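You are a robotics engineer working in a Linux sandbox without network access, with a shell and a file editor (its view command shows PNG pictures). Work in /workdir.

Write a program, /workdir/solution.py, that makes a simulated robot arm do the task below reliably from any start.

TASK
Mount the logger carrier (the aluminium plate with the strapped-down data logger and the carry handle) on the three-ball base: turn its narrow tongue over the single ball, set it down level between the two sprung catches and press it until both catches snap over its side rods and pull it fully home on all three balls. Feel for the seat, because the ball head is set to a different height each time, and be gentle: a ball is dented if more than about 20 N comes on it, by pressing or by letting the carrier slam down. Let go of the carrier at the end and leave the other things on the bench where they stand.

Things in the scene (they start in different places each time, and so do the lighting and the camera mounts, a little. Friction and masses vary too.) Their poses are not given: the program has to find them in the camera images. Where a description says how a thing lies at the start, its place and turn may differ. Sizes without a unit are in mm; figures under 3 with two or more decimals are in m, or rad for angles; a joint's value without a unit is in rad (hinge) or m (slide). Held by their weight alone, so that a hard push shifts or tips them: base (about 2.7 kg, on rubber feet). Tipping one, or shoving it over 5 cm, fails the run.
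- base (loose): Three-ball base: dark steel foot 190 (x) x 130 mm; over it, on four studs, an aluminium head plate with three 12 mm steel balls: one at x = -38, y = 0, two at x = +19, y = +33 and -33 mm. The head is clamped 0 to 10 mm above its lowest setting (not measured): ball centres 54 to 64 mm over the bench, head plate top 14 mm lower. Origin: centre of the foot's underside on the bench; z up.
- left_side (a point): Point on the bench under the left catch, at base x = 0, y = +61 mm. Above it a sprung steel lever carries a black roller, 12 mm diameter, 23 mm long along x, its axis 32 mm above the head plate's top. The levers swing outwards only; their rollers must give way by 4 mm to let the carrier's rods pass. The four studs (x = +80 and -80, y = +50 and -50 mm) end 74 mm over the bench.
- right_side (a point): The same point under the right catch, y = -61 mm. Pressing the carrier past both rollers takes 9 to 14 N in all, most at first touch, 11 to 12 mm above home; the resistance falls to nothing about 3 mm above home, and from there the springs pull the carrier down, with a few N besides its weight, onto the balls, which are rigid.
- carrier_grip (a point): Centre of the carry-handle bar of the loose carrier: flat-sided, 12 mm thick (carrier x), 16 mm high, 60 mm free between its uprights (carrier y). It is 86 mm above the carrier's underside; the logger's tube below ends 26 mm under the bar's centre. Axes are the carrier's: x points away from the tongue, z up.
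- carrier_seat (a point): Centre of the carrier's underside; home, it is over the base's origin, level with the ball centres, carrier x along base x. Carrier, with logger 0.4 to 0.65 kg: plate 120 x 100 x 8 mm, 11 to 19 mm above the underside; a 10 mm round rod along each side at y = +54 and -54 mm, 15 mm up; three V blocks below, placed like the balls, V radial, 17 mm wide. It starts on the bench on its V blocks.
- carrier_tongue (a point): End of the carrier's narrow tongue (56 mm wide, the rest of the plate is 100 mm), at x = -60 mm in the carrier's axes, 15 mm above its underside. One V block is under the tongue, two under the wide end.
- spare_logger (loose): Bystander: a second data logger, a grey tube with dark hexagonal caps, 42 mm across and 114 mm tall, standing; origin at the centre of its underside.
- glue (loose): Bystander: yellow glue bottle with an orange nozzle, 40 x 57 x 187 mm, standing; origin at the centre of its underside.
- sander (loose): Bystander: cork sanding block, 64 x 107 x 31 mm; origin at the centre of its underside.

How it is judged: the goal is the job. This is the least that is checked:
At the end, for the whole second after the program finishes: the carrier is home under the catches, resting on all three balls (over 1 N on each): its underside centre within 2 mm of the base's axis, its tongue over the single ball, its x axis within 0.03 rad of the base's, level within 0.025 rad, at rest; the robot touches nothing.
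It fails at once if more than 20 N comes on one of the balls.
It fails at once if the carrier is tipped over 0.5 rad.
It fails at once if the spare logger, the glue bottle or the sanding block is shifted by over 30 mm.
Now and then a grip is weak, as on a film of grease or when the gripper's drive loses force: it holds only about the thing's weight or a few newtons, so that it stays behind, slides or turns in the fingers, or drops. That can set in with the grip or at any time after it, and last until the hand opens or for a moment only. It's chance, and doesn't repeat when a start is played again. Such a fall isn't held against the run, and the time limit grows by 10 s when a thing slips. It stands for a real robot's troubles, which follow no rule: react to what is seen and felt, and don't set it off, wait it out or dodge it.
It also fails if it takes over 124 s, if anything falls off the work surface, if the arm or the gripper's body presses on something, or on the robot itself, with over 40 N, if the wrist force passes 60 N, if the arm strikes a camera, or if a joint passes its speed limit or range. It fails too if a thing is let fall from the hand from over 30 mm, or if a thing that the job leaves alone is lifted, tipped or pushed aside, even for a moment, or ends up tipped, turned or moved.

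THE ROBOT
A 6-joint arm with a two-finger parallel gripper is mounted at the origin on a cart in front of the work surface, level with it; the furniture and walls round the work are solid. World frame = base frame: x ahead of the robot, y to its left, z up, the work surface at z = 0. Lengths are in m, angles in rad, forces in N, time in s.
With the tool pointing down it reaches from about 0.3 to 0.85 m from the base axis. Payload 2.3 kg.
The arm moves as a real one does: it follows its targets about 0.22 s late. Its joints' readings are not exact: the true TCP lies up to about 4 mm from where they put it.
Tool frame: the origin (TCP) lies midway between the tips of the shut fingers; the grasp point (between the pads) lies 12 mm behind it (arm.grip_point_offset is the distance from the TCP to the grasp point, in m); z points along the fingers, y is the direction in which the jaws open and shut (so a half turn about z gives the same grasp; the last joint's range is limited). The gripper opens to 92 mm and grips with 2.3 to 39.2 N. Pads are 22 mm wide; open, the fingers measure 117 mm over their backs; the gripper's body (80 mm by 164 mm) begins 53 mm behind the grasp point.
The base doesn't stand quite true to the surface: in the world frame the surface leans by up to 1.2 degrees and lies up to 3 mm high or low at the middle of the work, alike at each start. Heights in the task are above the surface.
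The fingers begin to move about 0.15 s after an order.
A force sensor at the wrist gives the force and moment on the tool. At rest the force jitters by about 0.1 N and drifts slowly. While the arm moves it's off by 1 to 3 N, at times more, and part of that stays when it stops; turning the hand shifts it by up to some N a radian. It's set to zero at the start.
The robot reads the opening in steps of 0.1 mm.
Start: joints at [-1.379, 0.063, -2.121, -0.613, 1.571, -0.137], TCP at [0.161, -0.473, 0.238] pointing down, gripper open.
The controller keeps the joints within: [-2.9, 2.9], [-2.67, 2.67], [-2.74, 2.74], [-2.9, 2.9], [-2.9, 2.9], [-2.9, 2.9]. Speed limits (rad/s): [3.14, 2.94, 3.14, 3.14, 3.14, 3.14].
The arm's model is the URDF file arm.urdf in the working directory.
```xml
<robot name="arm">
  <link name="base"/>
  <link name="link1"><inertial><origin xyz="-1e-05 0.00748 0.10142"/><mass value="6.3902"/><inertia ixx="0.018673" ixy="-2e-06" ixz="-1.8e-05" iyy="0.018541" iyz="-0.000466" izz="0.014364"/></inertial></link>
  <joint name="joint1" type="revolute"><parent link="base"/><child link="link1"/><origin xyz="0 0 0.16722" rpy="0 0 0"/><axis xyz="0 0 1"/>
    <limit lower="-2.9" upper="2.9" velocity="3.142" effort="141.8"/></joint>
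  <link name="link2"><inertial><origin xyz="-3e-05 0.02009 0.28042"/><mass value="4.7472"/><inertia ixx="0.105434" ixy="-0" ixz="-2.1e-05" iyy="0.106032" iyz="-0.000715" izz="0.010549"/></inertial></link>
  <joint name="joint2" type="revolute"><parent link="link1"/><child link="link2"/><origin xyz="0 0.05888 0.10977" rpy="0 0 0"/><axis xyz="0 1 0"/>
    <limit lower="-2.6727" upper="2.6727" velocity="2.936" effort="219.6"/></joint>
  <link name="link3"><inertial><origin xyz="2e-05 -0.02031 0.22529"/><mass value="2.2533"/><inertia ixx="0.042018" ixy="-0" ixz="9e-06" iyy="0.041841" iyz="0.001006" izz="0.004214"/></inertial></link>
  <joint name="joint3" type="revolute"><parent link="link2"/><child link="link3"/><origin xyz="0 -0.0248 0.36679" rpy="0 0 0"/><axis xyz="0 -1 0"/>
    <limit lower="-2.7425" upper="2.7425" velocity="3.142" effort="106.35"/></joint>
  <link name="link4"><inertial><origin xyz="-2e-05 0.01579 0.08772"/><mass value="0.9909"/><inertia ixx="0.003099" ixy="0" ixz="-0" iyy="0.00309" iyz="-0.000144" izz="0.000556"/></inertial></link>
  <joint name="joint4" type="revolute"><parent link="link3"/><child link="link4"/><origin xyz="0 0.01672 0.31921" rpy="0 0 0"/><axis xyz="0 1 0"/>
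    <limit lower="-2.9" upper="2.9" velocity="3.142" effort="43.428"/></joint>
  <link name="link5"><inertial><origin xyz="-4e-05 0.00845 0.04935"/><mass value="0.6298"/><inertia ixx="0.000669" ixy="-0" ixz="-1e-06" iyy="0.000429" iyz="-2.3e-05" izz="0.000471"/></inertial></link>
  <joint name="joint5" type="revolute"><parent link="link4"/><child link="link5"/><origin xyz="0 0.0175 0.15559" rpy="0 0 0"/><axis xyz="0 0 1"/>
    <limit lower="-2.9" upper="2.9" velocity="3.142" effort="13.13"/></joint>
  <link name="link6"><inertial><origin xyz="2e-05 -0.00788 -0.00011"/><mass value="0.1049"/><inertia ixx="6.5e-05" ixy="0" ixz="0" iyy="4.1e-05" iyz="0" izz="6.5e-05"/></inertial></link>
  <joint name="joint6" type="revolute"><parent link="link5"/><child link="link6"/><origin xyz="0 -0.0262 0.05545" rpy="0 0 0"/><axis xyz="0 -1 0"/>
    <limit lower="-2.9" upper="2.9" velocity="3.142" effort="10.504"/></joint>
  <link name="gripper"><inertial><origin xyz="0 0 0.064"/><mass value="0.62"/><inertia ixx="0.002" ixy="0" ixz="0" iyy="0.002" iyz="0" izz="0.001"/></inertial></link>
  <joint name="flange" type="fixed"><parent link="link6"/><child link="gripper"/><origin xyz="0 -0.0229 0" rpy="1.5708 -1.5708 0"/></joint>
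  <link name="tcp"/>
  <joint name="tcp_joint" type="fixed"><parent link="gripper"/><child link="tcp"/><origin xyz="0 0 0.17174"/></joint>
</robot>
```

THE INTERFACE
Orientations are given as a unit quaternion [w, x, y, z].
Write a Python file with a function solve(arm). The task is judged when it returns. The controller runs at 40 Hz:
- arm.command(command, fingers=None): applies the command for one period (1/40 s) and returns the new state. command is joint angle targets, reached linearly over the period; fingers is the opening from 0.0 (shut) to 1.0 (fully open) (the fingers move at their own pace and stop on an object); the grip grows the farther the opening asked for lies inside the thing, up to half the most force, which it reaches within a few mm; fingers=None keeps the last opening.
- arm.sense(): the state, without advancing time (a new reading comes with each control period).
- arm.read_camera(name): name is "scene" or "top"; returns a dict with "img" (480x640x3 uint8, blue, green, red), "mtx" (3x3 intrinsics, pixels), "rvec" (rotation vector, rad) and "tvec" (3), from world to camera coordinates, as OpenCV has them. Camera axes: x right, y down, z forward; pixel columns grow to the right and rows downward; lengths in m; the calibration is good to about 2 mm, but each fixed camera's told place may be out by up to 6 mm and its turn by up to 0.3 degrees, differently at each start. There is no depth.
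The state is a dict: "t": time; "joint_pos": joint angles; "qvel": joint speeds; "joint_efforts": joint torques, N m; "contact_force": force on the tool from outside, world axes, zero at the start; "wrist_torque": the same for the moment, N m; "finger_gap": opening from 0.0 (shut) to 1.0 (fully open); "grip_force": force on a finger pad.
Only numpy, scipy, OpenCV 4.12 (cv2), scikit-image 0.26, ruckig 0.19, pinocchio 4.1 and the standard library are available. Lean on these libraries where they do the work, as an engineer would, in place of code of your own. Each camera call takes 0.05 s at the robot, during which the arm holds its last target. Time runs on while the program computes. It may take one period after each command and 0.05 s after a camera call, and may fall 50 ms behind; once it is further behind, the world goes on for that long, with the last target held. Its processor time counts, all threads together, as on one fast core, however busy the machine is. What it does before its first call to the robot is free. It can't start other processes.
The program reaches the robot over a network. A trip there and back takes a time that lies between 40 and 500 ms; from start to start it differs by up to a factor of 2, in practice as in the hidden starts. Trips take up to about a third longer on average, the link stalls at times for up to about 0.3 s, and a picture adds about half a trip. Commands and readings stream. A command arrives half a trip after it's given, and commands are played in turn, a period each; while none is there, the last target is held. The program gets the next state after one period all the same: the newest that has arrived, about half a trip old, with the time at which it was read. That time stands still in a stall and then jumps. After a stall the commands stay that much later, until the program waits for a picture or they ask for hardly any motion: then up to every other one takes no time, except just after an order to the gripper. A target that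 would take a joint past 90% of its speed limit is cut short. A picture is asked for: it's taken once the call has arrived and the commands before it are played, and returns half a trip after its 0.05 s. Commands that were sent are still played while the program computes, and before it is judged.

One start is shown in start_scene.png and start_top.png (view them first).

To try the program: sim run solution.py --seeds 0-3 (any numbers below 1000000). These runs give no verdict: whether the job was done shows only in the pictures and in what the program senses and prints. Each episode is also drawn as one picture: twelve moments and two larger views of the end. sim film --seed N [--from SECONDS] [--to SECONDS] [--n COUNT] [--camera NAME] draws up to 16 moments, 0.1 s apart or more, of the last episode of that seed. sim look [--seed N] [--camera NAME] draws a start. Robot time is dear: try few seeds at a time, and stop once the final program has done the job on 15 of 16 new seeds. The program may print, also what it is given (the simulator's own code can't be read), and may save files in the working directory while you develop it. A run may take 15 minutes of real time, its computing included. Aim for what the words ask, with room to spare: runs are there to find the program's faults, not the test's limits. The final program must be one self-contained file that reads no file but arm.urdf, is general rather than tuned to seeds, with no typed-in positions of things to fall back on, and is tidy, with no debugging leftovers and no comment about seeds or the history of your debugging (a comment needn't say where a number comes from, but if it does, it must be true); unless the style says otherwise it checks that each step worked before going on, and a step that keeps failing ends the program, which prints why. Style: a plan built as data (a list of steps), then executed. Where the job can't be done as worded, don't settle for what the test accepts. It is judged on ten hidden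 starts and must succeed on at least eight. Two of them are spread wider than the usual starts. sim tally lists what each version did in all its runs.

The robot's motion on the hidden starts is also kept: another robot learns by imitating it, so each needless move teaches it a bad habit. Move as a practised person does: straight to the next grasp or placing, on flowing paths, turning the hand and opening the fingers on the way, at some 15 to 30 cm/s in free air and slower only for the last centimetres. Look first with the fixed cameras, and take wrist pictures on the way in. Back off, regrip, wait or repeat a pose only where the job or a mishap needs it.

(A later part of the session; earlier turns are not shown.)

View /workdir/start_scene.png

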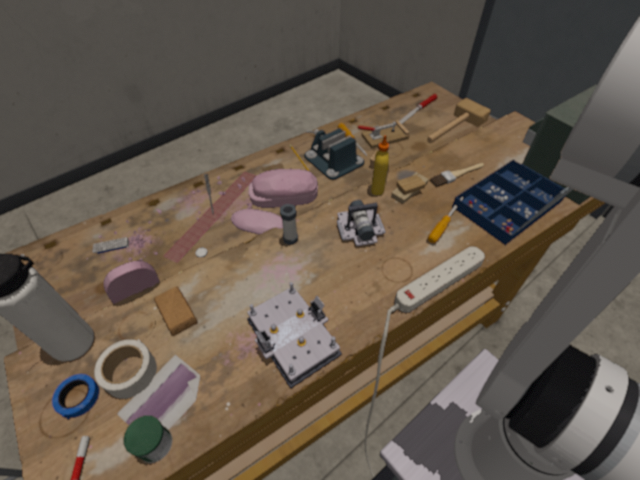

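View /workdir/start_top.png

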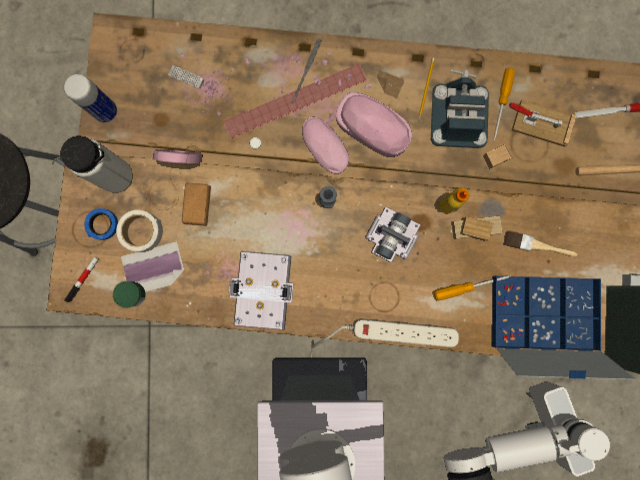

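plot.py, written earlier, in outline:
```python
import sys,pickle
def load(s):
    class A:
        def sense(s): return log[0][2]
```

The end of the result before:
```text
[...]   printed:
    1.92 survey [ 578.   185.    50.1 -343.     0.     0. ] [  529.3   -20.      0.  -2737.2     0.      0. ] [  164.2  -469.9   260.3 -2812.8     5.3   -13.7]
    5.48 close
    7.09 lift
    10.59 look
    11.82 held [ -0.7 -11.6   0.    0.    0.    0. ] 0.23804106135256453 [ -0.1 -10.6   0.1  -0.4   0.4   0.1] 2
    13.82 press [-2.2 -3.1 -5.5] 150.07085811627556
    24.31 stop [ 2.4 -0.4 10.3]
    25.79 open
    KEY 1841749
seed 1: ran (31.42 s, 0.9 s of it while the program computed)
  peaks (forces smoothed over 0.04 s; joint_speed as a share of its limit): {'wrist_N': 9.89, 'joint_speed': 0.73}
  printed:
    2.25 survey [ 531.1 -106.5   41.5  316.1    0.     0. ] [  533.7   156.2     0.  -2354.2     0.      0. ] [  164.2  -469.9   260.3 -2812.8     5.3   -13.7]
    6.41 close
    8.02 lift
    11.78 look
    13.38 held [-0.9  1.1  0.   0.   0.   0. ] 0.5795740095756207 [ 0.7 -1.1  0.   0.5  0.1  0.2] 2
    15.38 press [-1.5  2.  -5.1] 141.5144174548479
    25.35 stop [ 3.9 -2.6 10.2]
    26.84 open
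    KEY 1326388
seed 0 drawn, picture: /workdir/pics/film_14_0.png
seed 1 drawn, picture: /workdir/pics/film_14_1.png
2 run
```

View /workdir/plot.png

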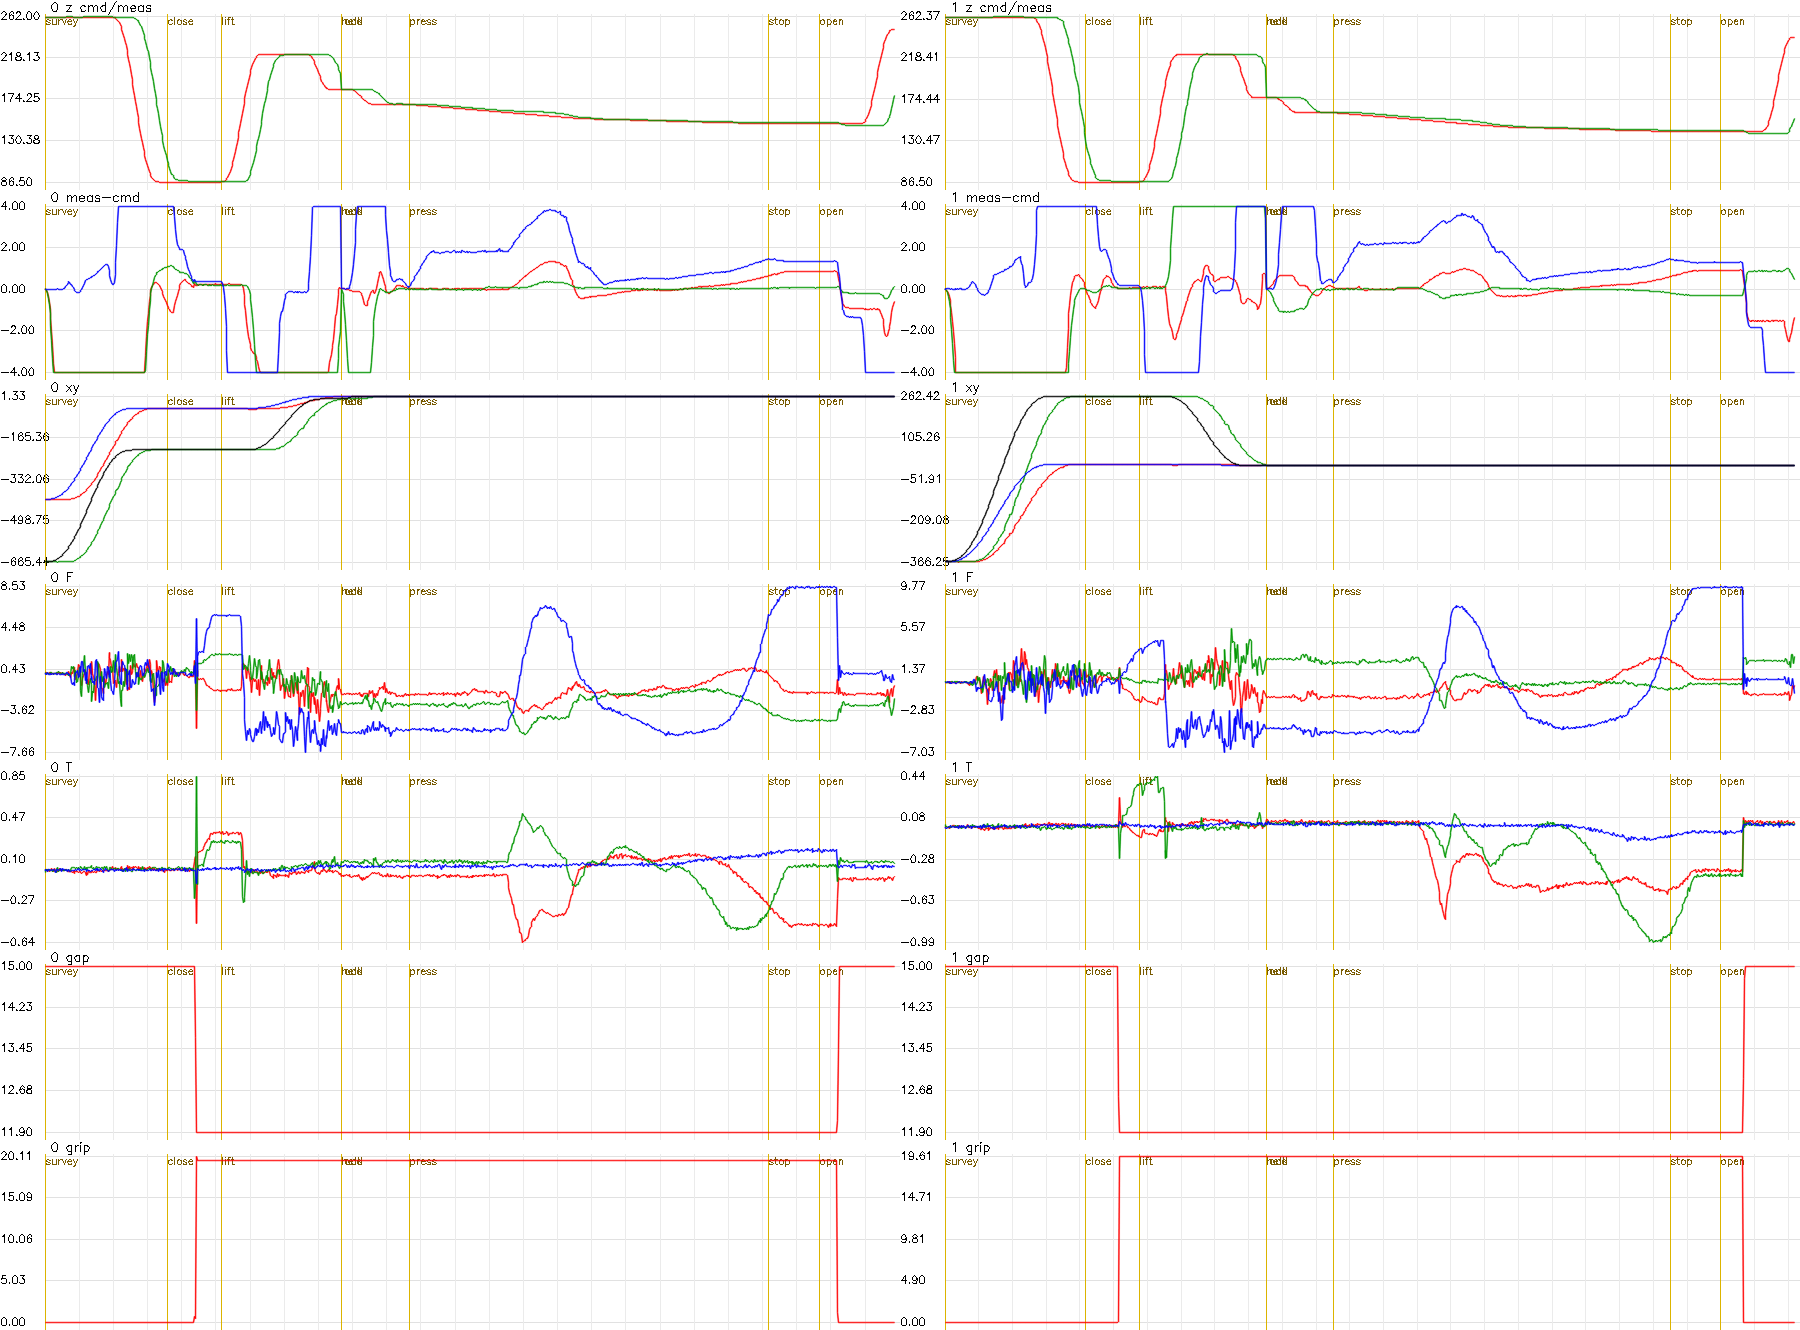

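```bash
cd /workdir; cat > t4.py <<'E'
from plot import *
R=[]
for s in sys.argv[1:]:
    d=load(s);head=d['notes'][0][2]/1e3;T=[]
    for n,i,p in d['pics'][2:5]:
        p=Picture(p);T.append(cv2.resize(cv2.getRectSubPix(p.bgr,(130,130),tuple(p.project(frame(head),np.array([0,0,.05])).round()+.5)),None,fx=4.5,fy=4.5,interpolation=cv2.INTER_CUBIC))
    R.append(np.hstack(T))
    a=[m[0] for m in d['notes'] if m[1]=='press'][0];Rm=frame(head)[:3,:3];print(s)
    for i in range(a+64,len(d['t'])-30,10): print(i,(d['C'][i,2]-head[2]*1e3-100).round(1),(d['M'][i]-np.r_[d['C'][i,:2],head[2]*1e3+100,d['C'][i,3:]]),(d['F'][i]-d['F'][a:a+30].mean(0))@Rm,(d['T'][i]-d['T'][a:a+30].mean(0))@Rm)
cv2.imwrite('cmp.png',np.vstack(R).clip(0,255).astype('u1'))
E
python3 t4.py 0 1
```

View /workdir/cmp.png

View /workdir/pics/film_14_0.png

```text
0
491 13.6 [ 0.00 -0.03 15.41 -0.06 -0.06  0.02] [ 0.26 -0.02  0.05] [-0.01  0.00  0.01]
501 12.9 [ 0.01 -0.05 14.64 -0.11 -0.05  0.01] [ 0.49  0.04 -0.20] [-0.01 -0.00 -0.00]
511 12.1 [ 0.02 -0.04 13.94 -0.08 -0.00 -0.05] [ 0.21  0.21 -0.18] [ 0.00 -0.01 -0.00]
521 11.4 [-0.03  0.09 13.18  0.15 -0.04 -0.02] [ 0.15  0.12 -0.02] [ 0.01 -0.01 -0.01]
531 10.6 [-0.03  0.09 12.52  0.15 -0.03 -0.01] [-0.17 -0.11  0.12] [-0.00 -0.00 -0.00]
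541 9.9 [-0.03  0.09 11.70  0.15 -0.04 -0.03] [-0.03  0.36  0.09] [ 0.01 -0.01  0.00]
551 9.1 [ 0.21  0.08 11.45  0.13  0.34 -0.90] [-0.03 -1.99  2.93] [-0.42  0.09  0.01]
561 8.4 [ 0.61  0.07 11.26  0.08  0.80 -2.32] [-0.51 -3.25  7.39] [-0.68  0.18  0.02]
571 7.6 [ 0.91  0.15 10.85  0.10  1.41 -3.12] [-0.39 -2.11 10.67] [-0.47  0.13 -0.01]
581 6.9 [ 1.16  0.33 10.51  0.17  2.34 -3.77] [-0.87 -1.52 11.82] [-0.39  0.19  0.01]
591 6.1 [ 1.32  0.34  9.95  0.18  2.61 -4.25] [-0.26 -1.22 11.93] [-0.39  0.06  0.01]
601 5.4 [ 1.26  0.31  9.04  0.15  2.43 -3.97] [ 0.31 -1.36 10.95] [-0.35 -0.05  0.01]
611 4.6 [ 1.02  0.25  7.92  0.12  1.93 -3.13] [ 0.47 -0.93 10.07] [-0.28 -0.14  0.03]
621 3.9 [-0.13  0.09  5.62  0.14  0.06  0.62] [1.08 0.72 6.38] [ 0.03 -0.23  0.02]
631 3.3 [-0.44  0.04  4.48  0.11 -0.40  1.60] [0.42 0.77 4.77] [ 0.10 -0.06  0.01]
641 3.1 [-0.35  0.08  3.93  0.06 -0.13  1.29] [-0.01  0.84  3.82] [0.10 0.04 0.01]
651 2.8 [-0.31  0.06  3.16  0.11 -0.19  1.14] [-0.04  0.92  2.23] [0.13 0.01 0.01]
661 2.6 [-0.25  0.02  2.87  0.04 -0.22  0.88] [-0.32  1.04  1.89] [ 0.12  0.11 -0.00]
671 2.3 [-0.19  0.02  2.70  0.03 -0.18  0.63] [-0.50  0.94  1.58] [0.11 0.16 0.02]
681 2.1 [-0.12  0.02  2.50  0.09 -0.19  0.34] [-0.42  0.95  1.43] [0.12 0.18 0.01]
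691 1.8 [-0.08 -0.00  2.29 -0.07 -0.17  0.22] [-0.25  1.04  1.09] [0.12 0.13 0.02]
701 1.6 [-0.05  0.00  2.10 -0.03 -0.13  0.12] [0.10 1.02 0.53] [0.12 0.09 0.00]
711 1.3 [-0.04 -0.00  1.85 -0.02 -0.15  0.10] [0.08 0.87 0.10] [0.13 0.03 0.02]
721 1.1 [-0.05 -0.02  1.56 -0.04 -0.19  0.14] [ 0.32  1.00 -0.22] [ 0.14 -0.02  0.02]
731 0.8 [-0.07 -0.02  1.32 -0.05 -0.19  0.17] [ 0.23  1.16 -0.49] [ 0.19 -0.01  0.02]
741 0.6 [-0.03 -0.00  1.14 -0.01 -0.07  0.04] [ 0.09  1.35 -0.58] [0.19 0.01 0.04]
751 0.3 [ 0.02  0.01  0.94 -0.00  0.00 -0.08] [ 0.18  1.45 -0.23] [ 0.21 -0.02  0.04]
761 0.1 [ 0.07  0.02  0.74 -0.01  0.07 -0.22] [ 0.32  1.61 -0.47] [ 0.24 -0.08  0.06]
771 -0.2 [ 0.10  0.03  0.54 -0.01  0.15 -0.36] [ 0.59  1.86 -0.08] [ 0.26 -0.16  0.05]
781 -0.4 [ 0.14 -0.01  0.32 -0.03  0.13 -0.46] [0.98 1.64 0.03] [ 0.26 -0.28  0.08]
791 -0.7 [ 0.19  0.02  0.14  0.00  0.25 -0.60] [1.36 2.00 0.43] [ 0.29 -0.41  0.09]
801 -0.9 [ 0.23  0.02 -0.07  0.00  0.28 -0.76] [1.66 1.72 0.84] [ 0.27 -0.51  0.07]
811 -1.2 [ 0.29  0.01 -0.21 -0.01  0.36 -0.94] [2.06 1.66 2.14] [ 0.20 -0.56  0.08]
821 -1.4 [ 0.38  0.00 -0.35 -0.04  0.48 -1.24] [2.02 1.23 4.02] [ 0.15 -0.60  0.10]
831 -1.7 [ 0.47  0.02 -0.45 -0.04  0.67 -1.54] [2.44 1.03 5.99] [ 0.06 -0.60  0.10]
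841 -1.9 [ 0.57  0.03 -0.58 -0.03  0.83 -1.89] [2.28 0.51 9.12] [-0.04 -0.56  0.12]
851 -2.0 [ 0.69  0.05 -0.62 -0.01  1.06 -2.30] [ 1.97 -0.13 11.64] [-0.16 -0.44  0.12]
861 -2.0 [ 0.79  0.06 -0.67 -0.02  1.29 -2.68] [ 1.15 -0.66 13.00] [-0.30 -0.29  0.14]
871 -2.0 [ 0.84  0.08 -0.73  0.05  1.37 -2.94] [ 0.86 -1.14 13.75] [-0.41 -0.19  0.16]
881 -2.0 [ 0.86  0.07 -0.72  0.00  1.45 -2.96] [ 0.78 -1.26 13.91] [-0.39 -0.19  0.16]
891 -2.0 [ 0.85  0.06 -0.72 -0.01  1.41 -2.97] [ 0.78 -1.20 13.95] [-0.41 -0.18  0.16]
901 -2.0 [ 0.86  0.06 -0.72  0.00  1.40 -2.98] [ 0.74 -1.18 13.81] [-0.40 -0.18  0.14]
911 -2.0 [ 0.85  0.07 -0.73 -0.02  1.43 -2.95] [ 0.77 -1.20 13.85] [-0.41 -0.19  0.16]
921 -2.0 [ 0.85  0.07 -0.72  0.01  1.40 -2.98] [ 0.77 -1.21 13.86] [-0.41 -0.19  0.14]
931 -2.0 [-0.05 -0.02 -2.01 -0.09  0.35 -0.25] [ 0.39 -0.67  5.10] [-0.05  0.02  0.01]
941 -2.0 [-0.91 -0.19 -3.38 -0.07 -1.20  2.29] [0.06 0.08 5.49] [-0.03 -0.02  0.01]
951 -2.0 [-0.95 -0.20 -3.43 -0.09 -1.33  2.46] [ 0.12 -0.00  5.44] [-0.03 -0.02 -0.00]
961 2.0 [-0.96 -0.21 -3.42 -0.09 -1.36  2.53] [ 0.13 -0.03  5.47] [-0.03 -0.02 -0.01]
1
525 13.6 [-0.01 -0.04 15.83 -0.13  0.01 -0.01] [-0.15  0.20  0.29] [-0.01 -0.01  0.02]
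535 12.9 [ 0.01  0.02 15.09  0.00 -0.01 -0.00] [-0.08  0.35  0.03] [-0.00 -0.01 -0.01]
545 12.1 [ 0.02  0.06 14.35  0.13  0.01 -0.02] [0.12 0.12 0.11] [-0.01  0.00 -0.00]
555 11.4 [ 0.02  0.06 13.58  0.16 -0.02 -0.00] [0.05 0.41 0.20] [-0.00  0.01 -0.00]
565 10.6 [ 0.14  0.00 12.98  0.13 -0.34 -0.37] [-0.04  0.08  0.79] [-0.06  0.01  0.01]
575 9.9 [ 0.44 -0.14 12.65  0.16 -1.06 -1.21] [-0.05 -1.38  3.07] [-0.24  0.04 -0.00]
585 9.1 [ 0.67 -0.33 12.24 -0.01 -1.95 -1.74] [-0.37 -2.93  5.67] [-0.56  0.04  0.02]
595 8.4 [ 0.75 -0.42 11.55  0.00 -2.32 -1.87] [ 0.07 -3.71  8.99] [-0.74 -0.00 -0.00]
605 7.6 [ 0.86 -0.27 11.07  0.09 -2.09 -2.73] [-0.65 -1.09 12.72] [-0.31  0.18 -0.00]
615 6.9 [ 0.97 -0.26 10.41  0.06 -2.04 -3.18] [-0.06 -1.31 12.55] [-0.28  0.04 -0.01]
625 6.1 [ 0.90 -0.21  9.65  0.06 -1.72 -3.04] [ 0.28 -1.24 11.66] [-0.30 -0.05 -0.00]
635 5.4 [ 0.68 -0.14  8.53 -0.06 -1.18 -2.34] [ 0.22 -1.45 10.32] [-0.34 -0.11 -0.00]
645 4.6 [ 0.10  0.02  6.98 -0.09  0.15 -0.55] [ 0.67 -2.04  7.97] [-0.52 -0.19 -0.01]
655 3.9 [-0.30  0.05  5.67 -0.16  0.77  0.83] [ 0.61 -2.18  5.86] [-0.61 -0.13 -0.01]
665 3.3 [-0.35  0.03  4.94 -0.13  0.70  1.01] [ 0.26 -2.19  4.59] [-0.58 -0.05 -0.01]
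675 3.1 [-0.35  0.02  4.19 -0.19  0.68  1.02] [-0.06 -2.35  3.58] [-0.59 -0.02 -0.00]
685 2.8 [-0.35 -0.00  3.44 -0.22  0.67  0.99] [ 0.04 -2.10  2.39] [-0.57  0.00 -0.01]
695 2.6 [-0.30 -0.02  2.97 -0.20  0.59  0.87] [-0.10 -2.33  1.57] [-0.55  0.05  0.00]
705 2.3 [-0.20 -0.03  2.85 -0.16  0.29  0.54] [-0.64 -2.13  0.95] [-0.54  0.17 -0.02]
715 2.1 [-0.16  0.02  2.63 -0.00  0.18  0.51] [-0.64 -2.14  0.92] [-0.53  0.19 -0.01]
725 1.8 [-0.06  0.03  2.48  0.08  0.02  0.27] [-0.57 -2.01  0.58] [-0.51  0.15  0.00]
735 1.6 [-0.04 -0.01  2.25  0.04 -0.06  0.19] [-0.25 -1.92  0.44] [-0.52  0.13 -0.01]
745 1.3 [ 0.01 -0.03  2.07  0.02 -0.15  0.03] [-0.44 -2.03  0.52] [-0.52  0.08 -0.02]
755 1.1 [ 0.05 -0.04  1.86  0.01 -0.20 -0.09] [-0.03 -2.10  0.53] [-0.55  0.01 -0.02]
765 0.8 [ 0.10 -0.02  1.66  0.03 -0.21 -0.25] [ 0.28 -2.15  0.85] [-0.57 -0.05 -0.05]
775 0.6 [ 0.14 -0.03  1.44 -0.08 -0.22 -0.40] [ 0.54 -2.26  1.00] [-0.60 -0.18 -0.04]
785 0.3 [ 0.18 -0.03  1.23 -0.05 -0.27 -0.53] [ 1.02 -2.47  1.15] [-0.65 -0.28 -0.07]
795 0.1 [ 0.19 -0.04  1.02 -0.12 -0.27 -0.60] [ 1.21 -2.53  1.26] [-0.66 -0.39 -0.08]
805 -0.2 [ 0.20 -0.03  0.75 -0.10 -0.24 -0.64] [ 2.01 -2.53  1.71] [-0.70 -0.54 -0.09]
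815 -0.4 [ 0.24 -0.03  0.55 -0.08 -0.32 -0.76] [ 2.24 -2.91  2.55] [-0.71 -0.63 -0.10]
825 -0.7 [ 0.30 -0.07  0.38 -0.10 -0.47 -0.95] [ 2.60 -3.13  3.25] [-0.77 -0.70 -0.11]
835 -0.9 [ 0.36 -0.09  0.20 -0.08 -0.59 -1.09] [ 3.05 -3.34  4.24] [-0.84 -0.79 -0.11]
845 -1.2 [ 0.45 -0.13  0.09 -0.09 -0.84 -1.40] [ 3.06 -3.66  6.49] [-0.87 -0.78 -0.10]
855 -1.4 [ 0.54 -0.18 -0.04 -0.08 -1.07 -1.68] [ 2.93 -3.69  9.28] [-0.87 -0.75 -0.09]
865 -1.5 [ 0.64 -0.22 -0.13 -0.06 -1.37 -1.98] [ 2.59 -3.50 11.31] [-0.80 -0.67 -0.08]
875 -1.5 [ 0.76 -0.27 -0.16 -0.07 -1.69 -2.39] [ 2.00 -3.23 12.75] [-0.72 -0.50 -0.07]
885 -1.5 [ 0.87 -0.31 -0.24 -0.03 -2.01 -2.76] [ 1.43 -2.47 14.44] [-0.56 -0.36 -0.07]
895 -1.5 [ 0.89 -0.31 -0.25  0.01 -2.11 -2.84] [ 1.24 -2.49 14.64] [-0.55 -0.31 -0.06]
905 -1.5 [ 0.90 -0.31 -0.24 -0.02 -2.10 -2.87] [ 1.16 -2.42 14.68] [-0.54 -0.31 -0.05]
915 -1.5 [ 0.88 -0.30 -0.26 -0.03 -2.06 -2.85] [ 1.17 -2.45 14.71] [-0.54 -0.30 -0.07]
925 -1.5 [ 0.90 -0.31 -0.24 -0.07 -2.08 -2.88] [ 1.16 -2.43 14.78] [-0.53 -0.31 -0.05]
935 -1.5 [ 0.90 -0.32 -0.24 -0.02 -2.10 -2.89] [ 1.14 -2.44 14.78] [-0.53 -0.30 -0.07]
945 -1.5 [ 0.90 -0.31 -0.24 -0.04 -2.12 -2.88] [ 1.24 -2.50 14.77] [-0.53 -0.29 -0.06]
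955 -1.5 [-1.55  0.87 -3.37  0.53  2.91  3.57] [0.25 0.26 5.38] [ 0.01 -0.01  0.01]
965 -1.5 [-1.53  0.88 -3.36  0.56  2.90  3.53] [0.27 0.20 5.45] [-0.01 -0.01 -0.01]
975 4.3 [-1.54  0.85 -3.37  0.53  2.88  3.57] [0.33 0.20 5.38] [ 0.00 -0.01 -0.00]
```

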